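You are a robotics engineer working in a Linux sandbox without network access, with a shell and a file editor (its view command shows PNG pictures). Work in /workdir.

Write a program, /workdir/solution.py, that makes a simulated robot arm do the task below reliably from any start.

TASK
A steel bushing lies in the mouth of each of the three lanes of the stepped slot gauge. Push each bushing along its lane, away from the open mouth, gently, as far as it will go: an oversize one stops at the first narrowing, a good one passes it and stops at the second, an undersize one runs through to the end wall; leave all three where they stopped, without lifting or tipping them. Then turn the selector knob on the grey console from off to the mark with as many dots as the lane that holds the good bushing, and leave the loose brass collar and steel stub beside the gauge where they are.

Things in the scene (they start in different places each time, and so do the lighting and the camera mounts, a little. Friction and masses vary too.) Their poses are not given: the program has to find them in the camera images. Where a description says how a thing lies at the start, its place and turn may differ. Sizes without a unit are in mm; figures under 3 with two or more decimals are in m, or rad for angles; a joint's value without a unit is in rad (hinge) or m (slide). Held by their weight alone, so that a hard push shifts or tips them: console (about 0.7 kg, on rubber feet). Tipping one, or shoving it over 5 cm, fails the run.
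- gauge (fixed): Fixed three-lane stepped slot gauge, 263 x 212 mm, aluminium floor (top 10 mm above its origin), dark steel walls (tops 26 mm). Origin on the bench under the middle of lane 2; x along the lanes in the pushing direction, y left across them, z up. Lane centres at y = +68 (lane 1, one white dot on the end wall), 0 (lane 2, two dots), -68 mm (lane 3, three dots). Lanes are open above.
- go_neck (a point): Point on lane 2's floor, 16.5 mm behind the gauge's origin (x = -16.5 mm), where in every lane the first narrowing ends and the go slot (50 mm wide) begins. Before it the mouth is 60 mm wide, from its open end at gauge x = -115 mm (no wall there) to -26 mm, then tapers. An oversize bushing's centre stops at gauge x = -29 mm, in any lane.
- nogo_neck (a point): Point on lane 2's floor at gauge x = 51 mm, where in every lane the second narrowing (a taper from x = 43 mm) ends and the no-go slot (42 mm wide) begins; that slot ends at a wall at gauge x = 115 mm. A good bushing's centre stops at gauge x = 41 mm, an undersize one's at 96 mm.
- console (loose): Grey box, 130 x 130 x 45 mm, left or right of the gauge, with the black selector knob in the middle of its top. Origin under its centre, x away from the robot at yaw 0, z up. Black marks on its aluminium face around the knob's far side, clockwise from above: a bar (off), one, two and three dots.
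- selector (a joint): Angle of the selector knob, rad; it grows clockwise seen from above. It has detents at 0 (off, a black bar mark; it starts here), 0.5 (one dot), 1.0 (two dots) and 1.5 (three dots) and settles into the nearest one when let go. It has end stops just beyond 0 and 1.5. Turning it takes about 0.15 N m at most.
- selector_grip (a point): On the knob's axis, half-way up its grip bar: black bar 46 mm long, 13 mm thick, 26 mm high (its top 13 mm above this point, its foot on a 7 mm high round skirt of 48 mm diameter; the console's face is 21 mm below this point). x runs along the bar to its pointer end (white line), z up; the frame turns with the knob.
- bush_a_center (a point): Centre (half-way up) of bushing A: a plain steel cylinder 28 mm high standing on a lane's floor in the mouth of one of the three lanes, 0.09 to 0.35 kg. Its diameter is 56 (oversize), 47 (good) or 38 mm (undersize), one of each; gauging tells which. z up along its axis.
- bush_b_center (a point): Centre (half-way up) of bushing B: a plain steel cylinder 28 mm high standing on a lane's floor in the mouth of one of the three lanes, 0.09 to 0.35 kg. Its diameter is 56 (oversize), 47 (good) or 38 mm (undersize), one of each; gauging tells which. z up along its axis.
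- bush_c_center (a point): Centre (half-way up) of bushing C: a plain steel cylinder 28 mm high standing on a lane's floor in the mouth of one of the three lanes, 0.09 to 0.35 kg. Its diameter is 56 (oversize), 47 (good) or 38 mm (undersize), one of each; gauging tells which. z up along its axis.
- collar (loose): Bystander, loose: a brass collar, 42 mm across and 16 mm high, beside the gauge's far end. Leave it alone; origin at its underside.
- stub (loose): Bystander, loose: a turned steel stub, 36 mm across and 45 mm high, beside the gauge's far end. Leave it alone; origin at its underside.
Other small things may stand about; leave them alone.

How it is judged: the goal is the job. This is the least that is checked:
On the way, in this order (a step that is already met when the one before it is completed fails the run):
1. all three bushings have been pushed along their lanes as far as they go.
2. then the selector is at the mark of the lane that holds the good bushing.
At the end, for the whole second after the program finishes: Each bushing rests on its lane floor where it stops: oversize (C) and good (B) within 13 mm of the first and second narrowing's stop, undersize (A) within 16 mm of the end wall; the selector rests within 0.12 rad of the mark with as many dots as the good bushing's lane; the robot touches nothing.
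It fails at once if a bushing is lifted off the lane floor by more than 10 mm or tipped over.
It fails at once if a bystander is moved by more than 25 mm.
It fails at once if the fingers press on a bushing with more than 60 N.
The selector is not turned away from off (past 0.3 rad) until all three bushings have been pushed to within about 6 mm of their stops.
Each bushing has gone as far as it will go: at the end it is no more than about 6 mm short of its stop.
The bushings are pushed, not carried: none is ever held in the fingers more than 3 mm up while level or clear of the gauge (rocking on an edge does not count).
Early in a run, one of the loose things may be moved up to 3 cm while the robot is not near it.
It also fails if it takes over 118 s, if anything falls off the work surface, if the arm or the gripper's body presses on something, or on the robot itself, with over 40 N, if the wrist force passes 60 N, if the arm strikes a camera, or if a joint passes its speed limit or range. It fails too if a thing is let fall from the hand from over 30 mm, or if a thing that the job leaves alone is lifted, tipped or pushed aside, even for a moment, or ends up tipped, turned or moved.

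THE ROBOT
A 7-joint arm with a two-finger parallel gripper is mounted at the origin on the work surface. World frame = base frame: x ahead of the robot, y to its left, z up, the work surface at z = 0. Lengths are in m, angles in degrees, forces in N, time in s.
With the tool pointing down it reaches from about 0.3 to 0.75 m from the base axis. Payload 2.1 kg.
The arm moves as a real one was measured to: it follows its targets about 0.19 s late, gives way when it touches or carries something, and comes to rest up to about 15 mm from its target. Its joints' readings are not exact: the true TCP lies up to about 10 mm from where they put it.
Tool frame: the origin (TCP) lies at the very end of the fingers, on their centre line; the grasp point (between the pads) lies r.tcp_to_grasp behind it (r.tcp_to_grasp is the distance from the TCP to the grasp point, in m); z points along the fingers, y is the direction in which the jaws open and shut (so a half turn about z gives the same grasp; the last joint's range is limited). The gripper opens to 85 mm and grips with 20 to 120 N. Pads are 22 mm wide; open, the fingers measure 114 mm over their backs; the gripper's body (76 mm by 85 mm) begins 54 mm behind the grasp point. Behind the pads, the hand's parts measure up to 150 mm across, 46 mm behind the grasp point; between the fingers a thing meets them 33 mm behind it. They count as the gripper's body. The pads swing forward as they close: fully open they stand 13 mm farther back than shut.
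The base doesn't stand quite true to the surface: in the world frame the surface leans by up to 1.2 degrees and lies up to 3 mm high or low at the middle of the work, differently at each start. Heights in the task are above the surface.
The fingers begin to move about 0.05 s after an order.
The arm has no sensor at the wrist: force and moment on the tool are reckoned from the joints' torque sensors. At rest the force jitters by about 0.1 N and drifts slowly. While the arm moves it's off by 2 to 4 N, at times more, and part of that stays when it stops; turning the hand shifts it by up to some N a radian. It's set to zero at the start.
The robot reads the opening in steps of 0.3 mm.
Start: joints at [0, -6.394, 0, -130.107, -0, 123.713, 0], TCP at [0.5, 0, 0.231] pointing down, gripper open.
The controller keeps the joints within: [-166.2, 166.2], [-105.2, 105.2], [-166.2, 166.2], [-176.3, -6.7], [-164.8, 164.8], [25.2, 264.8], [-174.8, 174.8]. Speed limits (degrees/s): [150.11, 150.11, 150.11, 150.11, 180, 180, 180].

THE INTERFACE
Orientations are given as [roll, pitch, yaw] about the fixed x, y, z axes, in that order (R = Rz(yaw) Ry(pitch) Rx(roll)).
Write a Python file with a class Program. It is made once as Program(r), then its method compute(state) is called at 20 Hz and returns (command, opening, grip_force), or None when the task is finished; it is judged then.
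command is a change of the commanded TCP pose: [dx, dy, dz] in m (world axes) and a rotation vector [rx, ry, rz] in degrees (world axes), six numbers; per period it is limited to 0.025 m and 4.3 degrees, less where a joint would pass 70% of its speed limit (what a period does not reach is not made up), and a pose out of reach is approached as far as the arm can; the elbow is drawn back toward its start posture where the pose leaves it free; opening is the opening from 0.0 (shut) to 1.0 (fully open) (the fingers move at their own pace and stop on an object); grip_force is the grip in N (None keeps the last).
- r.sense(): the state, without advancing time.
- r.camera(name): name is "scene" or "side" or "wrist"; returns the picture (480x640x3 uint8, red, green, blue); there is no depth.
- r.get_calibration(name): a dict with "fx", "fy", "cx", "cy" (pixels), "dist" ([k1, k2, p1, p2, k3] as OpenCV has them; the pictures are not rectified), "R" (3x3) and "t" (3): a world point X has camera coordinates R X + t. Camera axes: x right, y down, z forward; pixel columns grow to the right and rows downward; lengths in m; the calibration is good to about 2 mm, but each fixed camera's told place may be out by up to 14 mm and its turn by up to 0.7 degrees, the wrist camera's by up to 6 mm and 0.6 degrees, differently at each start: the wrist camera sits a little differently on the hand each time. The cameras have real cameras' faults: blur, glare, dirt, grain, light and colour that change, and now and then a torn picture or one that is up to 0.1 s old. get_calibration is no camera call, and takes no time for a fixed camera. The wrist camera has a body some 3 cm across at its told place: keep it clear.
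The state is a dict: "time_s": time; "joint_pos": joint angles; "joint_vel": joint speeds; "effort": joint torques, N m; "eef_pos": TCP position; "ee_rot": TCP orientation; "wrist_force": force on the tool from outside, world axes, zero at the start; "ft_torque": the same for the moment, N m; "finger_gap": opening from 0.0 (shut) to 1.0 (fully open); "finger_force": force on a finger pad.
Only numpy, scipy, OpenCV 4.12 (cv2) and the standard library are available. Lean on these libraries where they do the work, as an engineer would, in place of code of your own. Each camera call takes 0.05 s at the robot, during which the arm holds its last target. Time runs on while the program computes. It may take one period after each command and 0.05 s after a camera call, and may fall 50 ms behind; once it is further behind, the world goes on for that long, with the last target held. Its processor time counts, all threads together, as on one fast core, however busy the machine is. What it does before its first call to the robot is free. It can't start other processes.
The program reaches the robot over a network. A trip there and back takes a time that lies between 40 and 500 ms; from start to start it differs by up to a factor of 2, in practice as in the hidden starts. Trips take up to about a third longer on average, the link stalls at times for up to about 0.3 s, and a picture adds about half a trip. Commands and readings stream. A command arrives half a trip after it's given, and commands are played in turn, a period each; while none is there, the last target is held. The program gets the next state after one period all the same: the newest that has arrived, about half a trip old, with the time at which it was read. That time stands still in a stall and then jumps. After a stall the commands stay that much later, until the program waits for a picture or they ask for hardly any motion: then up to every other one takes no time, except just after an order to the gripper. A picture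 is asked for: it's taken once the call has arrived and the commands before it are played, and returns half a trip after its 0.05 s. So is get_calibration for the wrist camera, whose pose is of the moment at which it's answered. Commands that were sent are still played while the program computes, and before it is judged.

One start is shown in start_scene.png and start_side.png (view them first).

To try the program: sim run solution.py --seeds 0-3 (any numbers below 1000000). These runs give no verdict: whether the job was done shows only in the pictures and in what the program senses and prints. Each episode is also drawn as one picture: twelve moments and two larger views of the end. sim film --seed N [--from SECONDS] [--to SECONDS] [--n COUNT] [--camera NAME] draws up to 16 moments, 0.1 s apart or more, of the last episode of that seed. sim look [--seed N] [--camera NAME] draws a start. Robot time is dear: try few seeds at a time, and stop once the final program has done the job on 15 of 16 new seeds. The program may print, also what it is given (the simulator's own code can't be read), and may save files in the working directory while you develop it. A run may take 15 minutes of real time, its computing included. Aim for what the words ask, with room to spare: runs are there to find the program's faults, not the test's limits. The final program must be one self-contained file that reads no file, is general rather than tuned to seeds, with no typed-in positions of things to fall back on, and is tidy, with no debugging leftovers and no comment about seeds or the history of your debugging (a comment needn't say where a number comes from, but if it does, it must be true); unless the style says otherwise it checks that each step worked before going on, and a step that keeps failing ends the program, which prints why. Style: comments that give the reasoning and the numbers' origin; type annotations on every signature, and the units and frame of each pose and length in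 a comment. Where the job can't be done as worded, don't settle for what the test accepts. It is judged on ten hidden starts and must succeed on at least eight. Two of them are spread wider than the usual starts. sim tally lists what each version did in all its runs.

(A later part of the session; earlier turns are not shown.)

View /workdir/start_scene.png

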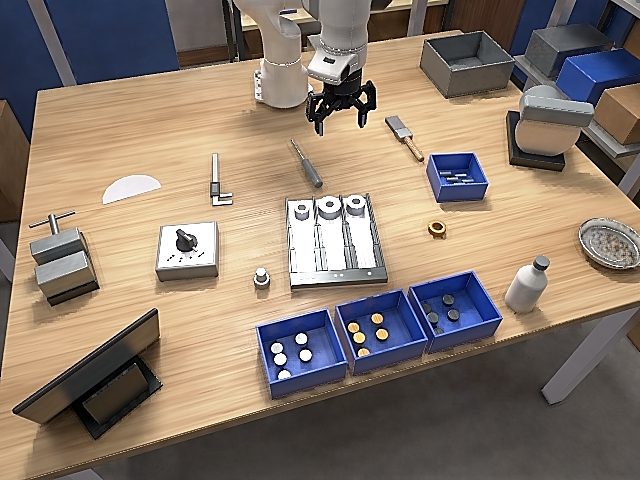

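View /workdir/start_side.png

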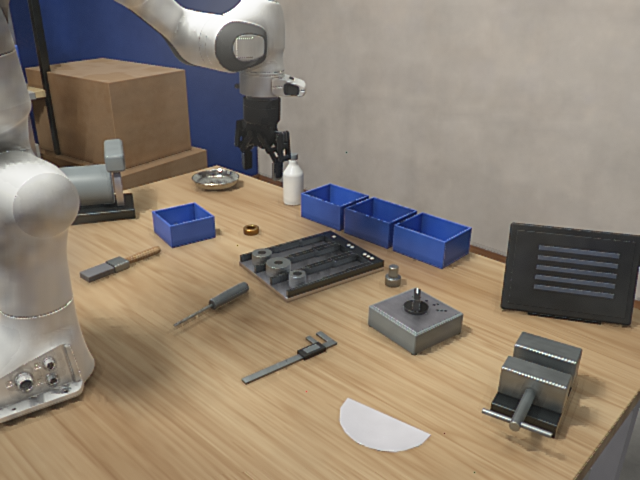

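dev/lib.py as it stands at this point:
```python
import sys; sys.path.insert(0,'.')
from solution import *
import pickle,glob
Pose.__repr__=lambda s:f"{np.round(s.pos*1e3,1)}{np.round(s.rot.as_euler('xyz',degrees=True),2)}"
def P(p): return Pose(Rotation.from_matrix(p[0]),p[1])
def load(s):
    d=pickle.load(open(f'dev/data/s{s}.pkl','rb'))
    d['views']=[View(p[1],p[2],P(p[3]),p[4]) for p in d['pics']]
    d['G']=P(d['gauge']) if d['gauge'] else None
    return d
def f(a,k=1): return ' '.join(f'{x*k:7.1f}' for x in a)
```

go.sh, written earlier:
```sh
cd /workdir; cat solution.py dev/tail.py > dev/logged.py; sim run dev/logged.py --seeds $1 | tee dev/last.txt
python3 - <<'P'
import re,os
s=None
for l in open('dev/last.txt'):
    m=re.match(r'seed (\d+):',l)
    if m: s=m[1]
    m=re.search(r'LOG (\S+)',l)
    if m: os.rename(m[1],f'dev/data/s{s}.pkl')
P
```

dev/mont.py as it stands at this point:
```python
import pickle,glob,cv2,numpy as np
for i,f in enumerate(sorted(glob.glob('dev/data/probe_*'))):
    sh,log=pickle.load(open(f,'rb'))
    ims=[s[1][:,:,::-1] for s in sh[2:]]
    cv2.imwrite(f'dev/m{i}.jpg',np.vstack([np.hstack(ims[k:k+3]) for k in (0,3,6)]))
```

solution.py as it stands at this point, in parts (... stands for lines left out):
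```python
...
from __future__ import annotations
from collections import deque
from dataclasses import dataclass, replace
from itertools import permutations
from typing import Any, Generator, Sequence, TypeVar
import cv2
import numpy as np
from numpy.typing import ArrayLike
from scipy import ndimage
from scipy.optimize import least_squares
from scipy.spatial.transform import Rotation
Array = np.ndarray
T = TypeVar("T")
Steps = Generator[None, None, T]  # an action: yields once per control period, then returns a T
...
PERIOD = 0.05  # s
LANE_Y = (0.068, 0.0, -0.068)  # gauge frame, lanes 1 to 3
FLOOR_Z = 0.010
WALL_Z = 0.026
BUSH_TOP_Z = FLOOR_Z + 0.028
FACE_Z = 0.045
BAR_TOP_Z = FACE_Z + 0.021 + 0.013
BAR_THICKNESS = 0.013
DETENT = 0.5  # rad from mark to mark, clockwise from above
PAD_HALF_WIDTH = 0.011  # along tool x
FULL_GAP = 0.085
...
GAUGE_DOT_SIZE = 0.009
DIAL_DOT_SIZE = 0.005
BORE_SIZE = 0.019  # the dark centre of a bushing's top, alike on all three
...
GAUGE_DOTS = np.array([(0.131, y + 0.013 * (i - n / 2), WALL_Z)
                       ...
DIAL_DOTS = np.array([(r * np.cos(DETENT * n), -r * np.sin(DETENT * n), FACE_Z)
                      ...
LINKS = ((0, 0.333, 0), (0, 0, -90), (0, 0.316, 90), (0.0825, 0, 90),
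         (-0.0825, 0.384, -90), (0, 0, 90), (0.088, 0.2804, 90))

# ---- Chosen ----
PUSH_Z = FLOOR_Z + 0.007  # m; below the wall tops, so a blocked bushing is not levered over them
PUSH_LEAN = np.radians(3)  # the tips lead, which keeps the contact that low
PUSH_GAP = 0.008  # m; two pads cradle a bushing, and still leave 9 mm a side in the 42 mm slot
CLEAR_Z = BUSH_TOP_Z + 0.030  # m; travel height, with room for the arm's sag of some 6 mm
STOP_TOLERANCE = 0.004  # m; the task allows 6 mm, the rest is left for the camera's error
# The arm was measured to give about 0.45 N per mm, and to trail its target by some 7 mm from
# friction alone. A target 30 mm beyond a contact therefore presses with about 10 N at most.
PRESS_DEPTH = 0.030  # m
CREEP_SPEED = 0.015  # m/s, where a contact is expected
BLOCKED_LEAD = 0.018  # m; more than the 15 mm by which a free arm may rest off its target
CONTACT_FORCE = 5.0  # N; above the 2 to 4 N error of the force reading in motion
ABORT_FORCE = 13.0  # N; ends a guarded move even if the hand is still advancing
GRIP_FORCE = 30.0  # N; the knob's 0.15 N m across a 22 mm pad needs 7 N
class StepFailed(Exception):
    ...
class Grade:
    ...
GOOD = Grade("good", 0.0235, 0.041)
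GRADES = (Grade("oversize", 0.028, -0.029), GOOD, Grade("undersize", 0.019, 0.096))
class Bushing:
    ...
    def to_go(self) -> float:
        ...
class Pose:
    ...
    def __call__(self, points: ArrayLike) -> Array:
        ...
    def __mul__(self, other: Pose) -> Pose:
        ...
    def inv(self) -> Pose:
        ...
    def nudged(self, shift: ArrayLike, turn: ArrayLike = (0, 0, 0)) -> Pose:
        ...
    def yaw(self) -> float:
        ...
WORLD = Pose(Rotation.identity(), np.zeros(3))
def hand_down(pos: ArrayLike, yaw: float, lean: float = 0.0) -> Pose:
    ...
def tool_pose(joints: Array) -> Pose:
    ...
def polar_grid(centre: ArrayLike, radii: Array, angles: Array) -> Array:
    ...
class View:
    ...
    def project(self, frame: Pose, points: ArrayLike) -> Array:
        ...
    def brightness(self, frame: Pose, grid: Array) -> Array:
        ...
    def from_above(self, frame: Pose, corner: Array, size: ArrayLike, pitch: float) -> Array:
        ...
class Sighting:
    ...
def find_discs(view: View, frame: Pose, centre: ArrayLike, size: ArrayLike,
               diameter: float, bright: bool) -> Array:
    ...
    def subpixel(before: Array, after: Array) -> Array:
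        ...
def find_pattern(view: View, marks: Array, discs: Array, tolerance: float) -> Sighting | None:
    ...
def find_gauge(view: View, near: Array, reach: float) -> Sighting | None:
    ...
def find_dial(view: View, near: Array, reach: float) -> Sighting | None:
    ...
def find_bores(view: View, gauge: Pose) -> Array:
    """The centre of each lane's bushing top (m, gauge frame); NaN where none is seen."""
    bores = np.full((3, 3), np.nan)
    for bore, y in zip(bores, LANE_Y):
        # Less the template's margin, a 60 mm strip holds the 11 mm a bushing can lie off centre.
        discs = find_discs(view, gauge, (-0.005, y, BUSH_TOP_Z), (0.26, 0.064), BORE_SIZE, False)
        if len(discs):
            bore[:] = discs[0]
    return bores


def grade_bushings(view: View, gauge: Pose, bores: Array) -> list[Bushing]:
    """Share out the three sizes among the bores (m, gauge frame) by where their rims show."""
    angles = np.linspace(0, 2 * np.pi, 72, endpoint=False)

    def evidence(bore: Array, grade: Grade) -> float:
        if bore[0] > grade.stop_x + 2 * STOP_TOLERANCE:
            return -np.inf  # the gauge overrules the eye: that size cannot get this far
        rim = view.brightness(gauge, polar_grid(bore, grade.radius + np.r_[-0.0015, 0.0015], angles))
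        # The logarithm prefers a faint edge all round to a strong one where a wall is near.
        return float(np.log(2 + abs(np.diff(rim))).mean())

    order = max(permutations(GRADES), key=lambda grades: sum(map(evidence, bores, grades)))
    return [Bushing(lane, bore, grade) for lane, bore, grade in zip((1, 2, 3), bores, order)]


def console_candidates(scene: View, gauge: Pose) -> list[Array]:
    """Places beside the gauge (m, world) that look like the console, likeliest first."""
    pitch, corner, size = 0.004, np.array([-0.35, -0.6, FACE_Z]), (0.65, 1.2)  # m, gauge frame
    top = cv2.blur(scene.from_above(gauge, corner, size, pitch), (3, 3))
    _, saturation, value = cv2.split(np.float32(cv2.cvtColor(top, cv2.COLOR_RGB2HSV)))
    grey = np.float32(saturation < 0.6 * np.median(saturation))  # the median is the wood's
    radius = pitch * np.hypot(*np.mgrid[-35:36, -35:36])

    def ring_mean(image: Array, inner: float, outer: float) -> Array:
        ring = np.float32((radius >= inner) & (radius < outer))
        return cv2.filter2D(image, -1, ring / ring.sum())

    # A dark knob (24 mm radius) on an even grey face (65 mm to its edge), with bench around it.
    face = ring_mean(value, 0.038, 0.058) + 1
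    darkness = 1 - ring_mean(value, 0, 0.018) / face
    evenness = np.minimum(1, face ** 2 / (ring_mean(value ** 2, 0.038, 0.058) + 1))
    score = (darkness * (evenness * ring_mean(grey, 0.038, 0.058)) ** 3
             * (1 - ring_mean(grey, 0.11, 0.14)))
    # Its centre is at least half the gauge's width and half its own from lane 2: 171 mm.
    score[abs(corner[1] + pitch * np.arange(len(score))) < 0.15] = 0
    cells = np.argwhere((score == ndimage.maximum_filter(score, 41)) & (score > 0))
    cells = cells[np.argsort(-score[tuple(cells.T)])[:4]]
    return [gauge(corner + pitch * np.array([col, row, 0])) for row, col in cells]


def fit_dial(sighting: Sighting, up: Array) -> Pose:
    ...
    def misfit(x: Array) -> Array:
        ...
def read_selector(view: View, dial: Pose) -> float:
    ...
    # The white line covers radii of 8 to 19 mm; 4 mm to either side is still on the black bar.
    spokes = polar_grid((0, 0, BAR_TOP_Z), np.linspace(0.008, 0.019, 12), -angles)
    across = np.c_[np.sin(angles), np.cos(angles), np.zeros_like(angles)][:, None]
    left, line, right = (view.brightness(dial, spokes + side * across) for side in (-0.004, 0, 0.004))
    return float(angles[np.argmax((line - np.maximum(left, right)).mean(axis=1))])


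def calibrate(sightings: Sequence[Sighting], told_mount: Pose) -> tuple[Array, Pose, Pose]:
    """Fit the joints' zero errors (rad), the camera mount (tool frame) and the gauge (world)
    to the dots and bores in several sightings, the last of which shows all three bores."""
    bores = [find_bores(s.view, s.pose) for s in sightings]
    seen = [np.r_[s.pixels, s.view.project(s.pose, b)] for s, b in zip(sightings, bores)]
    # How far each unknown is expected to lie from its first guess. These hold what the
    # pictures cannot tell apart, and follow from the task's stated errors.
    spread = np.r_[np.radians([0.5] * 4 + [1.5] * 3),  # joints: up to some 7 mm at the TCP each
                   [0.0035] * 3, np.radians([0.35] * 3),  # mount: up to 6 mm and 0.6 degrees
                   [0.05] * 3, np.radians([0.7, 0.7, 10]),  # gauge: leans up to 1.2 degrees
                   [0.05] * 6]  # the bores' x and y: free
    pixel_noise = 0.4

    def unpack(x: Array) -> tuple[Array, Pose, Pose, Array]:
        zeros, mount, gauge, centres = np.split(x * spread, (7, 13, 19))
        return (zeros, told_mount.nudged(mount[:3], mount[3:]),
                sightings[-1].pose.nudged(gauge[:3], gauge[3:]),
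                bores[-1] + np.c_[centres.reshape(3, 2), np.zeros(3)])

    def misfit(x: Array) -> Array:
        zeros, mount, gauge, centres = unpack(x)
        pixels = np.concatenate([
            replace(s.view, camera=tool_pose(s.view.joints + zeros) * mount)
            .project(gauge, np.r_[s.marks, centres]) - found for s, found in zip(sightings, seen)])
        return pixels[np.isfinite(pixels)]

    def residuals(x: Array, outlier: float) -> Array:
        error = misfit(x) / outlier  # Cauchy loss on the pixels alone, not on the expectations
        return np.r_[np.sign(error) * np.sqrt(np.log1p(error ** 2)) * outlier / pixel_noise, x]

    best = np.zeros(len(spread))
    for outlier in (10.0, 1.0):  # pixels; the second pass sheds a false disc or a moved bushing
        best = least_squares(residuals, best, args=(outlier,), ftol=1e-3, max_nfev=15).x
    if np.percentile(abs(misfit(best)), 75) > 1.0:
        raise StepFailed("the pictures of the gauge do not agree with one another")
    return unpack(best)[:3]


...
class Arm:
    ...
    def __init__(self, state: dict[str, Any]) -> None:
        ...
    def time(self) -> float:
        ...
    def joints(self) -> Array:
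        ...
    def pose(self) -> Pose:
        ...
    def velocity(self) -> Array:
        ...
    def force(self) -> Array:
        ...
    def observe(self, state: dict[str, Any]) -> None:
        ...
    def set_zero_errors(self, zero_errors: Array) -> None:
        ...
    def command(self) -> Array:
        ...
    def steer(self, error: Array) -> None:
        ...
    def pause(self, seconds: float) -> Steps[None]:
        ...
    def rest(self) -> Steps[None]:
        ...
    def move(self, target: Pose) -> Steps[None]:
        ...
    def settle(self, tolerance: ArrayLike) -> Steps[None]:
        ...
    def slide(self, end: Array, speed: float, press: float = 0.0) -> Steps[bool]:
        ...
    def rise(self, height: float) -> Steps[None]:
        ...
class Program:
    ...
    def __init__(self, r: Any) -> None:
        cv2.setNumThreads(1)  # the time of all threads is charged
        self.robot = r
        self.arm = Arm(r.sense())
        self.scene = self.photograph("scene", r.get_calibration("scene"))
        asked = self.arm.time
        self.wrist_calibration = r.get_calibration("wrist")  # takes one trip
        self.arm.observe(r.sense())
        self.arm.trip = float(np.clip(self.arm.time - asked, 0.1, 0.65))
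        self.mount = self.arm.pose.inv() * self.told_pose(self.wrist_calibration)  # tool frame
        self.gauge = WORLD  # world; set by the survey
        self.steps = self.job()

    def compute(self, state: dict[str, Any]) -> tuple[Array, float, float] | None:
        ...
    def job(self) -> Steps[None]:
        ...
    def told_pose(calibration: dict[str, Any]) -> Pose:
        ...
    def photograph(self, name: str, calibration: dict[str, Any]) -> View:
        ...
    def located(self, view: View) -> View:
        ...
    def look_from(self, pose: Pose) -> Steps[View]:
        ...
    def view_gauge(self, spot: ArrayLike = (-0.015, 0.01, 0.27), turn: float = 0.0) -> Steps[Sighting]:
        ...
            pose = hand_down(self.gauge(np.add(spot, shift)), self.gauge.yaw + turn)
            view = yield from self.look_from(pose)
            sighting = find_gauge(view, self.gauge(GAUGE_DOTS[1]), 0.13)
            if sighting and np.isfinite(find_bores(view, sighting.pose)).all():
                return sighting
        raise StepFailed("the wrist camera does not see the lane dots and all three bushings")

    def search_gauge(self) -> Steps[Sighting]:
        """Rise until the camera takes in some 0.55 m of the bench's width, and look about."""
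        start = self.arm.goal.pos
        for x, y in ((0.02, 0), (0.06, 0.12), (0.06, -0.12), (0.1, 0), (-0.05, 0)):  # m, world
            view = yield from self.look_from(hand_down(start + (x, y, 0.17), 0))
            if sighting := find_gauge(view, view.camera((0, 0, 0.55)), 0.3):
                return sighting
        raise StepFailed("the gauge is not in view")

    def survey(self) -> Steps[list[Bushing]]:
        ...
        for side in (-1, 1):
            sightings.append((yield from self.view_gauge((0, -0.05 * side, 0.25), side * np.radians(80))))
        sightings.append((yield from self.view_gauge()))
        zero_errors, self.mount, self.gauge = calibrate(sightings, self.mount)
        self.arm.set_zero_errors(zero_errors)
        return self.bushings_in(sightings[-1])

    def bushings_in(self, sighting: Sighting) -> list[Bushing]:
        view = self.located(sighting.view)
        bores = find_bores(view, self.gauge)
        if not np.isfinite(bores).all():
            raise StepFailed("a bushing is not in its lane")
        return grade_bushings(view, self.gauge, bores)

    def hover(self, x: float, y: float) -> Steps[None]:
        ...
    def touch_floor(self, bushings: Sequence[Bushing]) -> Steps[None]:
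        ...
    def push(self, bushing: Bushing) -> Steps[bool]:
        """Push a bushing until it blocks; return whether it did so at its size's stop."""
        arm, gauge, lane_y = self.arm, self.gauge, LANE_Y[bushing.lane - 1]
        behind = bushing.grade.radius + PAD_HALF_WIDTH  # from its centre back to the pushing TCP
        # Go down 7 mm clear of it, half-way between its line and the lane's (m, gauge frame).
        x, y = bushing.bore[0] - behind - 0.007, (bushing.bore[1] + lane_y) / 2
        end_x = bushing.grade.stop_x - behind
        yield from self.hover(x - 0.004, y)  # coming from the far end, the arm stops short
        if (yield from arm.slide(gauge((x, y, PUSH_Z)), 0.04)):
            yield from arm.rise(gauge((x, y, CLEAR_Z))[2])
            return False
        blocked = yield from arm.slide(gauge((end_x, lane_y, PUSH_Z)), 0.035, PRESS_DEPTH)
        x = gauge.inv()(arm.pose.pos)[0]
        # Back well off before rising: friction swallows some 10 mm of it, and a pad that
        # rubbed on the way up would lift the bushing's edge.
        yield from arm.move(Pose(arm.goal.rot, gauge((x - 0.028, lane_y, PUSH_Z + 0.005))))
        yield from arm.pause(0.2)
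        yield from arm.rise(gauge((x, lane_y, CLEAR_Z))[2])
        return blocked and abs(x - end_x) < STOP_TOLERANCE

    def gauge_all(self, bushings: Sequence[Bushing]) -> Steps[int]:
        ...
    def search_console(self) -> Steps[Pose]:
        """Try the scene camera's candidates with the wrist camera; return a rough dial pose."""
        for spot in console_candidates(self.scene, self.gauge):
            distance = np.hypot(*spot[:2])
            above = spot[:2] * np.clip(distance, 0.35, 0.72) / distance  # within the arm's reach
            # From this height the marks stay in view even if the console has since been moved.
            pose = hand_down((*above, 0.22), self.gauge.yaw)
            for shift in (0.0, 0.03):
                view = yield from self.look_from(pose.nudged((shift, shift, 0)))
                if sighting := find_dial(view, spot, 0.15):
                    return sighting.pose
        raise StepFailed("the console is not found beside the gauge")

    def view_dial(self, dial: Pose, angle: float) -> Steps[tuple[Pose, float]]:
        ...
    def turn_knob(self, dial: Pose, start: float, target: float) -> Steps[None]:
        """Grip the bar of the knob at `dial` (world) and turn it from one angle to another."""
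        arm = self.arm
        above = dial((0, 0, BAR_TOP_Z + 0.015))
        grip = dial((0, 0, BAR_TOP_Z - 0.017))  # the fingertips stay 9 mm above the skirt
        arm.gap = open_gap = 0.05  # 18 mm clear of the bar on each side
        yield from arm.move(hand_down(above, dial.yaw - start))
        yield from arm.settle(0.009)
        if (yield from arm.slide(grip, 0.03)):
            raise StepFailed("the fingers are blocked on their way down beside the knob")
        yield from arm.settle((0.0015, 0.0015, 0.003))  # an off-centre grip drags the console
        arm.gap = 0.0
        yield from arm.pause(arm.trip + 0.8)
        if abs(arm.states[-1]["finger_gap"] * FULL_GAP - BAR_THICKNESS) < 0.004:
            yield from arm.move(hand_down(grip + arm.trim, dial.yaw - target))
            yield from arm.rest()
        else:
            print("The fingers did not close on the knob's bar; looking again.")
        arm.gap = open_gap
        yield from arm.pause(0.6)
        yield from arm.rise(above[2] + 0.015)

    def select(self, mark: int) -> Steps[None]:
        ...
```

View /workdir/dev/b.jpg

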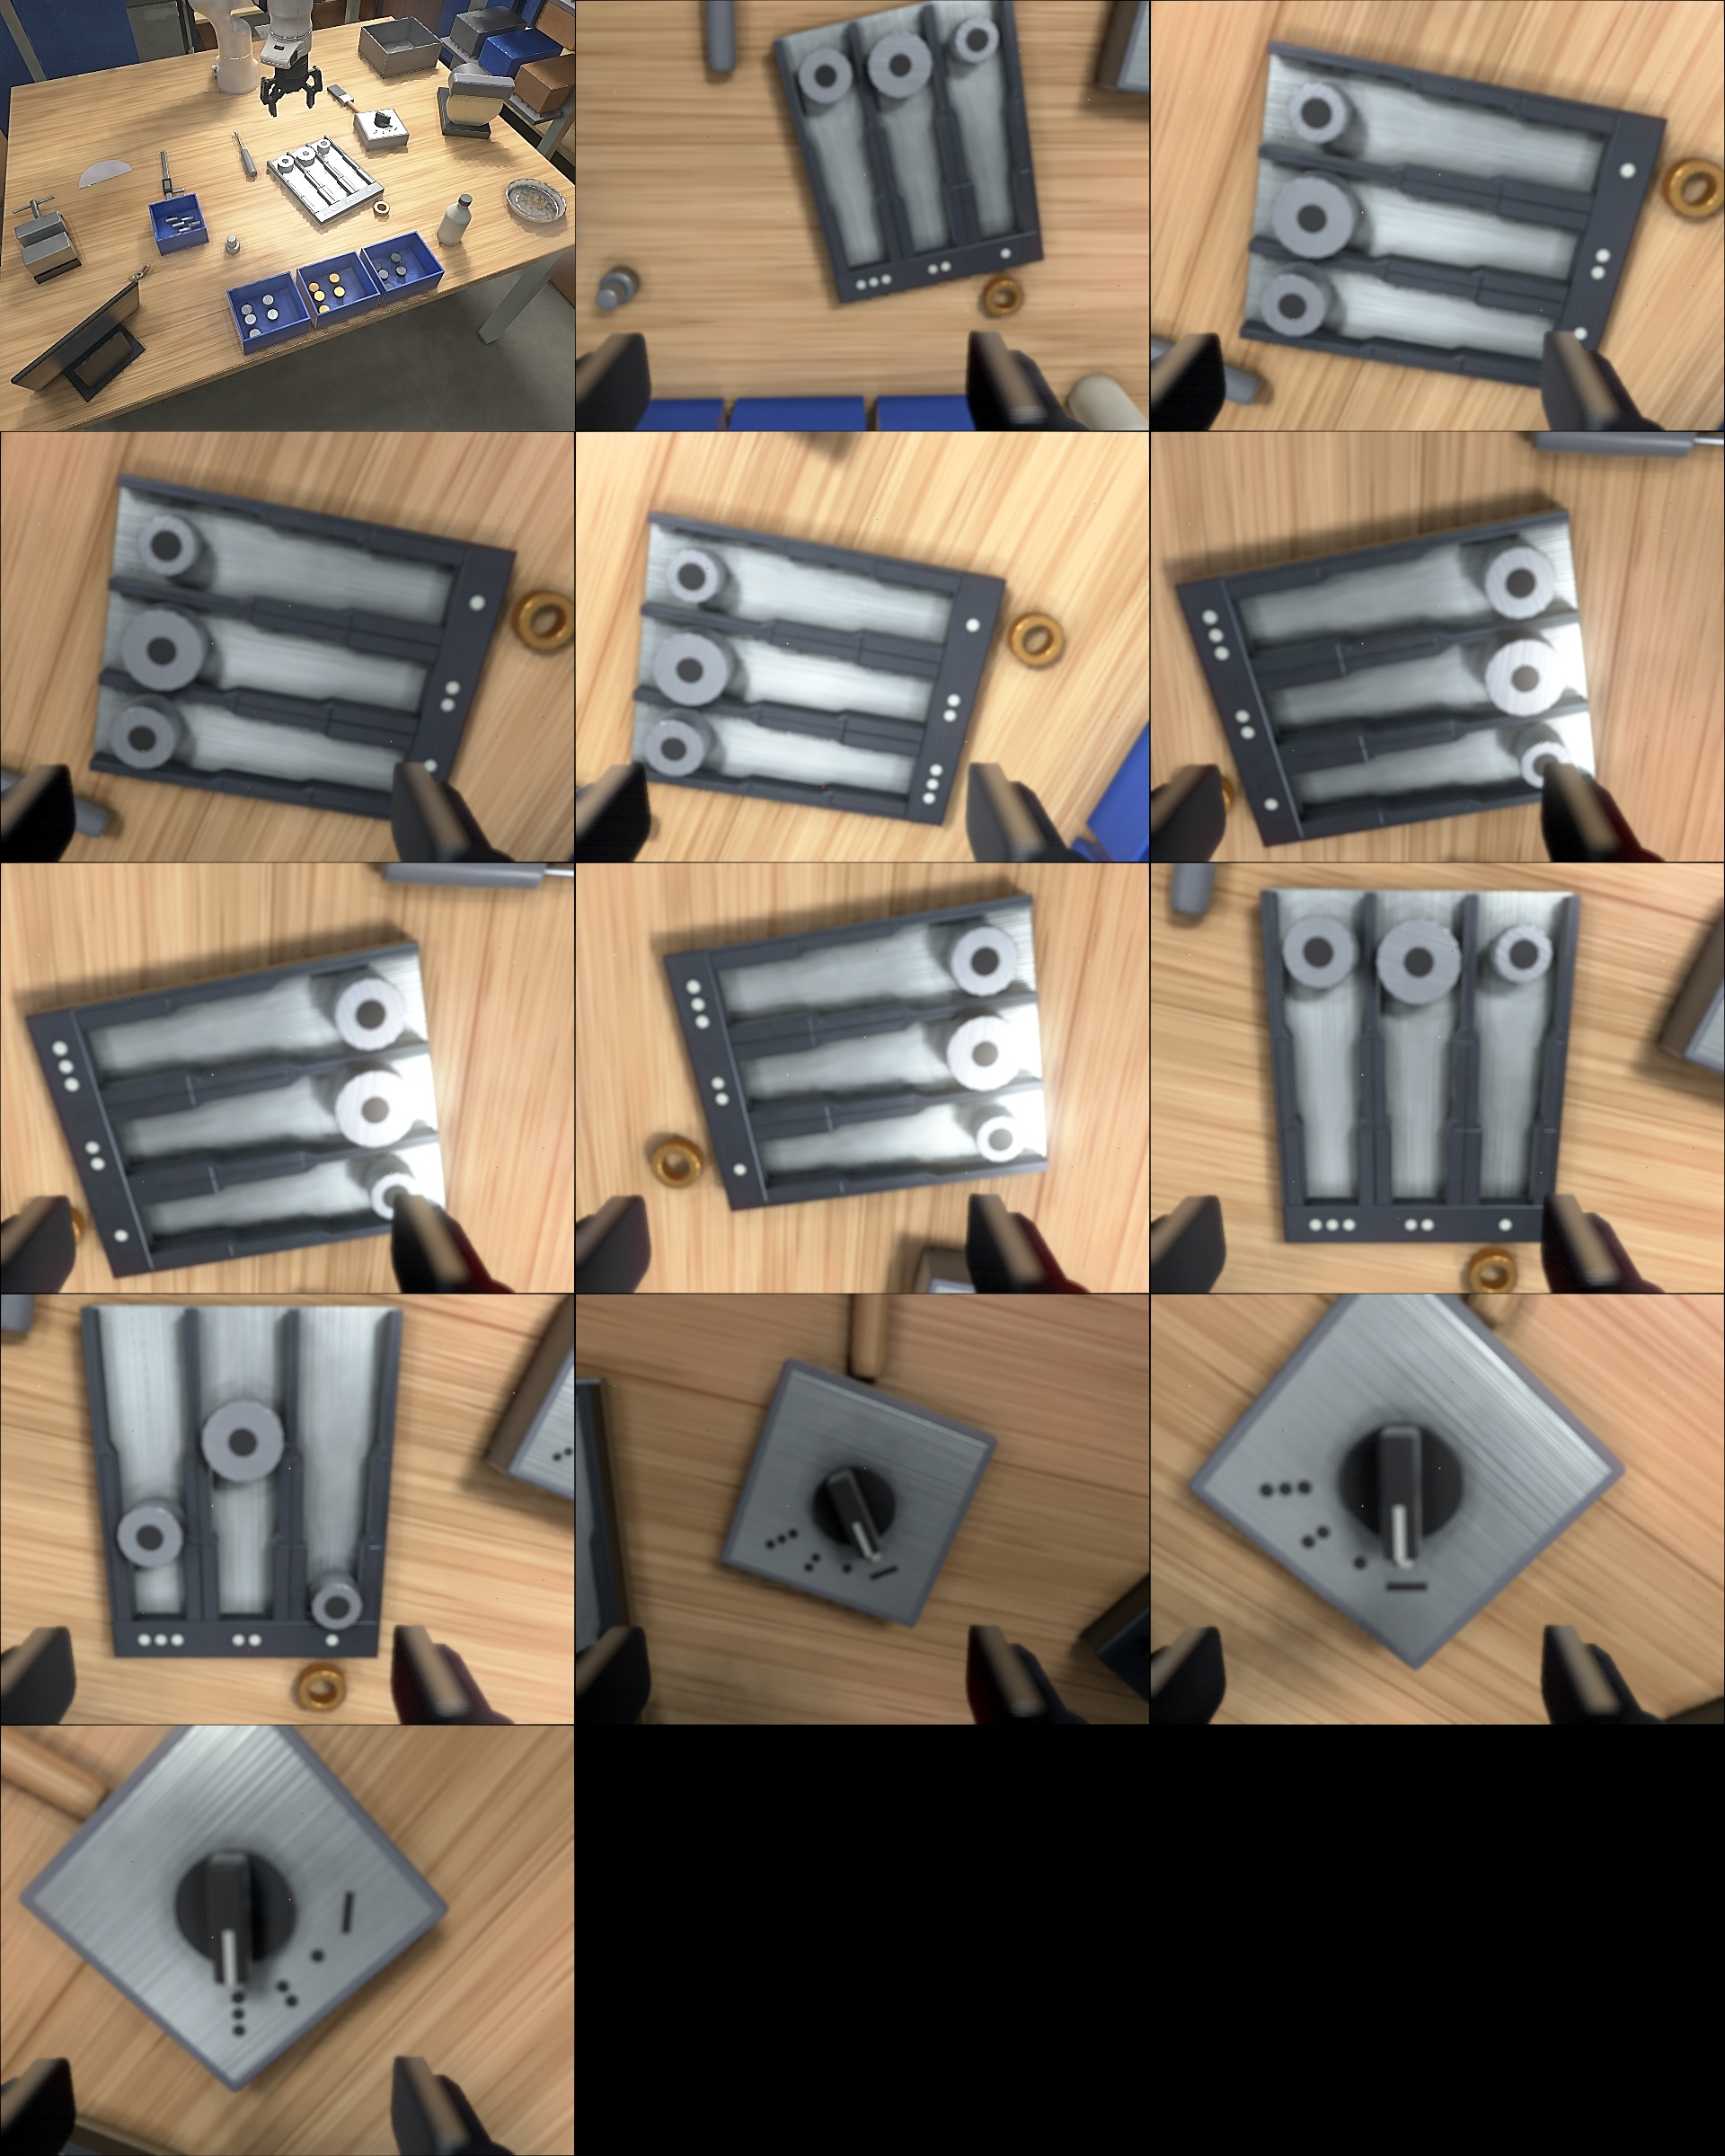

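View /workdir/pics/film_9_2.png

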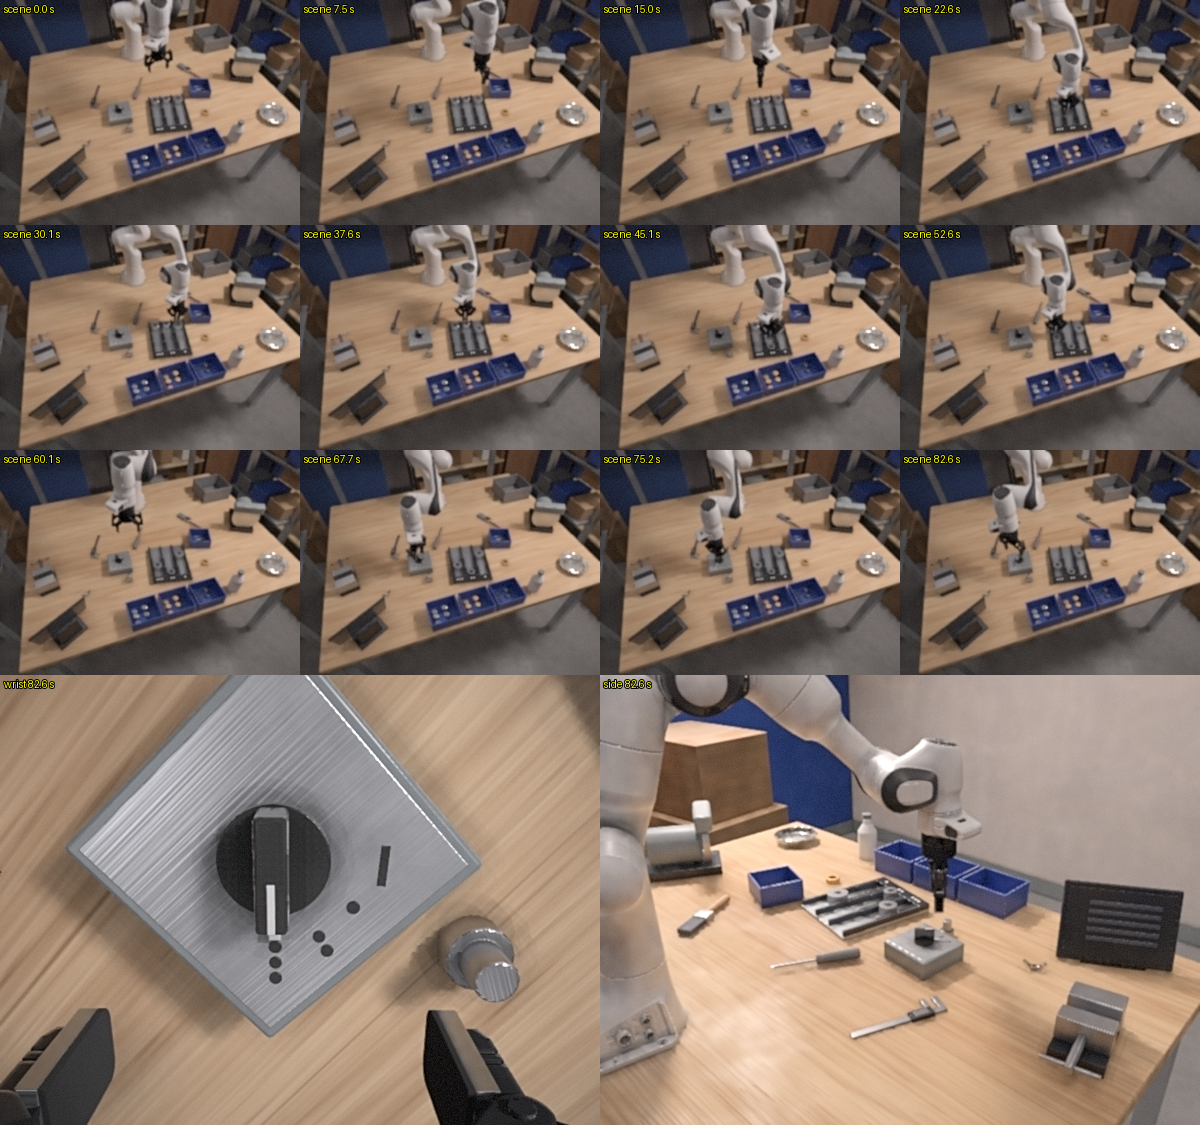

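```bash
cd /workdir; python3 - <<'E'
s=open('solution.py').read()
def rep(a,b):
    global s
    assert s.count(a)==1,a
    s=s.replace(a,b)
rep("sag of some 6 mm","sag of some 10 mm")
rep("a 60 mm strip holds","a 64 mm strip holds")
rep("def calibrate(sightings: Sequence[Sighting], told_mount: Pose) -> tuple[Array, Pose, Pose]:","def calibrate(sightings: Sequence[Sighting], told_mount: Pose) -> tuple[Array, Pose, Pose] | None:")
rep('''the last of which shows all three bores."""''','''the last of which shows all three bores.
    Return None if they do not agree: a sound fit leaves only a few tenths of a pixel."""''')
rep('''    if np.percentile(abs(misfit(best)), 75) > 1.0:
        raise StepFailed("the pictures of the gauge do not agree with one another")
    return unpack(best)[:3]
''','''    return unpack(best)[:3] if np.percentile(abs(misfit(best)), 75) < 1.0 else None
''')
a=s.index("    def search_gauge"); b=s.index("    def bushings_in")
s=s[:a]+'''    def search_gauge(self, start: Array) -> Steps[Sighting]:
        """Rise from `start` (m, world) until some 0.55 m of the bench is in view, and look about."""
        for x, y in ((0.01, 0), (0.06, 0.12), (0.06, -0.12), (0.1, 0), (-0.05, 0)):  # m, world
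            view = yield from self.look_from(hand_down(start + (x, y, 0.17), 0))
            if sighting := find_gauge(view, view.camera((0, 0, 0.55)), 0.3):
                return sighting
        raise StepFailed("the gauge is not in view")

    def survey(self) -> Steps[list[Bushing]]:
        """Find the gauge, calibrate the arm and the camera on it, and find the bushings."""
        start = self.arm.goal.pos
        for _ in range(2):
            sightings = [(yield from self.search_gauge(start))]
            self.gauge = sightings[0].pose
            # Turning the hand tells errors that turn with it (the mount's) from those that do
            # not (the joints'), and the drop from the first view shows the hand's true lean.
            for side in (-1, 1):
                spot = (0, -0.025 * side, 0.27)  # m, gauge frame; the fingers hide nothing here
                sightings.append((yield from self.view_gauge(spot, side * np.radians(80))))
            sightings.append((yield from self.view_gauge()))
            if fit := calibrate(sightings, self.mount):
                zero_errors, self.mount, self.gauge = fit
                self.arm.set_zero_errors(zero_errors)
                return self.bushings_in(sightings[-1])
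        raise StepFailed("the pictures of the gauge do not agree with one another")

'''+s[b:]
rep('''-> list[Bushing]:
        view = self.located''','''-> list[Bushing]:
        """Measure the bushings in a sighting against the calibrated gauge pose."""
        view = self.located''')
rep("        return blocked and abs(x - end_x) < STOP_TOLERANCE","        # The fingers' place is known some 3 mm less well than the camera knows the bushing's.\n        return blocked and abs(x - end_x) < STOP_TOLERANCE + 0.003")
rep("(*above, 0.22)","(*above, 0.25)")
rep('''        yield from arm.rise(above[2] + 0.015)
''','''        yield from arm.move(Pose(arm.goal.rot, above))
        yield from arm.rise(above[2] + 0.015)
''')
rep('''            yield from arm.move(hand_down(grip + arm.trim''','''            # The trim stays in the target, so that the hand keeps its place on the knob's axis.
            yield from arm.move(hand_down(grip + arm.trim''')
rep("float(np.clip(self.arm.time - asked, 0.1, 0.65))","float(np.clip(self.arm.time - asked, 0.1, 0.65))  # s; capped against a stall")
open('solution.py','w').write(s)
E
cat > dev/marg.py <<'E'
from lib import *
import solution,inspect
src=inspect.getsource(console_candidates).replace("return [gauge(corner + pitch * np.array([col, row, 0])) for","return [(np.round(gauge(corner + pitch * np.array([col, row, 0]))[:2],2).tolist(),round(float(score[row,col]),2)) for"); exec(src)
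src=inspect.getsource(grade_bushings).replace("    order = max(","    sc=sorted(sum(map(evidence,bores,g)) for g in permutations(GRADES))\n    order = max(").replace("return [Bushing","return ''.join(g.name[0] for g in order)+' %.2f'%(sc[-1]-sc[-2])\n    [Bushing"); exec(src)
for s in sys.argv[1:]:
    d=load(s); G=d['G']; o=[]
    for v in d['views'][1:]:
        v=replace(v,camera=tool_pose(v.joints+d['zero'])*P(d['mount'])); g=find_gauge(v,G((.13,0,0)),.13)
        if g and np.isfinite(b:=find_bores(v,G)).all(): o.append(grade_bushings(v,G,b)+' px%.1f'%abs(v.project(G,g.marks)-g.pixels).max())
    print(s,console_candidates(d['views'][0],G)[:3]); print('   ',o)
    L=[(G.inv()(l[4]),l[3]) for l in d['log'] if 'push' in l[3]]
    low=np.array([p for p,w in L if p[2]<.028]); print('    min z above floor %.1f  max |y| %.1f'%(low[:,2].min()*1e3-10,abs((low[:,1]+.034)%.068-.034).max()*1e3))
if 0 in map(int,sys.argv[1:]):
    sh,_=pickle.load(open(sorted(glob.glob('dev/data/probe_*'))[2],'rb')); n,im,c,st,p=sh[0]
    K=np.array([[c['fx'],0,c['cx']],[0,c['fy'],c['cy']],[0,0,1]])
    print(3,console_candidates(View(im,K,Pose(Rotation.from_matrix(c['R']),c['t']).inv(),None),Pose(Rotation.identity(),np.array([.6,-.1,0]))))
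E
python3 dev/marg.py 0 1 2; bash dev/go.sh 3-6
```

```text
0 [([0.5, -0.33], 0.71), ([0.49, -0.66], 0.37), ([0.55, 0.31], 0.08)]
    ['oug 3.20 px0.2', 'oug 3.70 px1.9', 'oug 2.32 px0.2', 'oug 2.65 px0.2', 'oug inf px0.2']
    min z above floor 2.7  max |y| 2.7
1 [([0.42, 0.33], 0.68), ([0.04, 0.59], 0.21), ([0.16, 0.16], 0.04)]
    ['uog 2.90 px0.1', 'uog 2.99 px0.1', 'uog 3.30 px0.1', 'uog 3.14 px0.1', 'uog inf px0.8']
    min z above floor 2.7  max |y| 3.2
2 [([0.53, -0.22], 0.78), ([0.79, 0.61], 0.11), ([0.79, -0.49], 0.01)]
    ['oug 3.12 px0.2', 'oug 3.01 px0.1', 'oug 3.35 px0.1', 'oug 2.50 px0.2', 'oug inf px0.3']
    min z above floor 2.8  max |y| 4.0
3 [([0.55, 0.24], 0.51), ([0.52, -0.64], 0.2), ([0.83, -0.55], 0.07), ([0.55, -0.32], 0.01)]
seed 3: ran (81.85 s, 0.22 s of it while the program computed)
  peaks (forces smoothed over 0.04 s; joint_speed as a share of its limit): {'wrist_N': 12.97, 'joint_speed': 0.42}
  printed:
    [15.8] cal [-0.0, 0.81, -0.4, -0.03, 1.37, -0.3, -0.51] [-0.7  2.6  1.2] [588.3, -112.9, -7.1][0.57, -0.48, 2.06] [5, 6, 6, 6] 0.23
    [15.8] bush [('over', 53.5, 0.1), ('good', 107.4, -1.0), ('unde', 170.0, 0.8)]
    [21.1]  slide True [-4.5  0.8 -6.1] F [-4.8 -0.6  5.4]
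    [29.4]  slide True [ 2.8 -3.5 -0.3] F [-5.5 -0.6  2.4]
    [39.4]  slide True [ 2.5  0.7 -0.5] F [-5.1 -2.1  3.6]
    [51.4]  slide True [ 2.7  1.4 -0.6] F [-5.5 -0.5  1.8]
    [56.1] bush [('over', 0.0, 0.3), ('good', 0.3, 0.1), ('unde', 0.6, 0.4)]
    [63.9] dial [551.2, 234.6, -7.2][0.33, -0.67, 25.86] -0.06
    [80.3] dial [551.2, 234.0, -7.0][0.33, -0.67, 25.77] 0.96
    [80.3] Done: the good bushing is in lane 2 and the selector shows it.
    LOG dev/data/run_1799219136585822.pkl trip 0.42 pics 9
seed 4: ran (84.26 s, 0.11 s of it while the program computed)
  peaks (forces smoothed over 0.04 s; joint_speed as a share of its limit): {'wrist_N': 11.01, 'joint_speed': 0.43}
  printed:
    [18.5] cal [-0.01, 0.06, 0.15, 0.12, 1.54, -0.09, 0.01] [-0.1  1.2 -0.2] [575.3, -37.0, 2.0][-0.48, 0.13, -12.24] [6, 6, 6, 6] 0.2
    [18.5] bush [('unde', 165.7, -0.8), ('over', 33.9, 0.2), ('good', 114.8, 0.7)]
    [23.5]  slide True [-6.   0.6  0. ] F [-2.2 -0.5  5.2]
    [35.0]  slide True [ 1.5 -0.3 -0.9] F [-5.2  1.9 -0.4]
    [43.4]  slide True [1.5 0.1 0.5] F [-5.7  0.6  1.3]
    [53.5]  slide True [ 1.2 -0.3 -0.4] F [-6.5 -1.6  3.1]
    [57.8] bush [('unde', 0.4, -1.1), ('over', -0.4, 0.0), ('good', -0.0, 0.0)]
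    [65.5] dial [526.2, 259.6, 7.1][-0.11, 0.49, 49.97] 0.02
    [82.8] dial [526.9, 259.9, 5.3][-0.11, 0.49, 49.96] 1.52
    [82.8] Done: the good bushing is in lane 3 and the selector shows it.
    LOG dev/data/run_1799219134799766.pkl trip 0.33 pics 11
seed 5: ran (80.68 s, 0.17 s of it while the program computed)
  peaks (forces smoothed over 0.04 s; joint_speed as a share of its limit): {'wrist_N': 12.27, 'joint_speed': 0.43}
  printed:
    [18.6] cal [-0.01, 0.7, 0.25, -0.45, 1.7, 0.3, -0.51] [3.5 2.1 2.3] [607.0, -24.8, -12.3][1.04, 0.59, -6.3] [6, 6, 6, 6] 0.16
    [18.6] bush [('good', 124.2, -1.0), ('unde', 175.1, 1.4), ('over', 44.7, 1.5)]
    [23.4]  slide True [-5.6 -0.5  1.3] F [-4.3  0.9  6. ]
    [33.6]  slide True [-0.  -0.8  0.1] F [-5.3  1.1  1.6]
    [45.7]  slide True [ 0.8 -0.5 -0.4] F [-6.   0.3  1.3]
    [54.5]  slide True [ 0.1 -0.2  0.4] F [-6.7 -0.6  6.9]
    [59.0] bush [('good', 0.4, 0.0), ('unde', 0.4, -0.1), ('over', -0.4, -0.1)]
    [66.0] dial [497.0, -354.5, -11.1][1.11, -0.44, 44.73] 0.0
    [79.1] dial [496.7, -354.6, -10.3][1.11, -0.43, 44.56] 0.5
    [79.1] Done: the good bushing is in lane 1 and the selector shows it.
    LOG dev/data/run_1799219122153110.pkl trip 0.39 pics 11
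seed 6: ran (79.25 s, 0.12 s of it while the program computed)
  peaks (forces smoothed over 0.04 s; joint_speed as a share of its limit): {'wrist_N': 11.59, 'joint_speed': 0.45}
  printed:
    [16.8] cal [-0.02, 0.57, 0.34, -0.37, 1.55, 0.72, -0.73] [-0.8  3.6  0.8] [620.0, 169.5, 1.5][-0.11, 0.64, -6.63] [5, 5, 6, 6] 0.23
    [16.8] bush [('unde', 146.0, -2.9), ('over', 45.1, 0.1), ('good', 109.2, 0.1)]
    [22.1]  slide True [-3.4 -0.6 -7. ] F [-2.1 -0.7  7. ]
    [32.7]  slide True [-0.4 -0.2 -0.5] F [-7.5  0.2  1.7]
    [41.0]  slide True [-1.9  2.1  0.1] F [-8.2  2.7  2. ]
    [50.8]  slide True [-2.5 -0.7 -0.6] F [-5.3  0.1  1.3]
    [55.1] bush [('unde', 0.7, 0.7), ('over', -0.2, 0.2), ('good', 0.3, 0.3)]
    [62.1] dial [545.3, -202.0, -0.9][0.52, 0.39, 56.41] 0.0
    [77.8] dial [545.8, -203.4, -2.1][0.52, 0.39, 56.17] 1.5
    [77.8] Done: the good bushing is in lane 3 and the selector shows it.
    LOG dev/data/run_1799219132967736.pkl trip 0.31 pics 9
seed 3 drawn, picture: /workdir/pics/film_13_3.png
seed 4 drawn, picture: /workdir/pics/film_13_4.png
seed 5 drawn, picture: /workdir/pics/film_13_5.png
seed 6 drawn, picture: /workdir/pics/film_13_6.png
4 run
```

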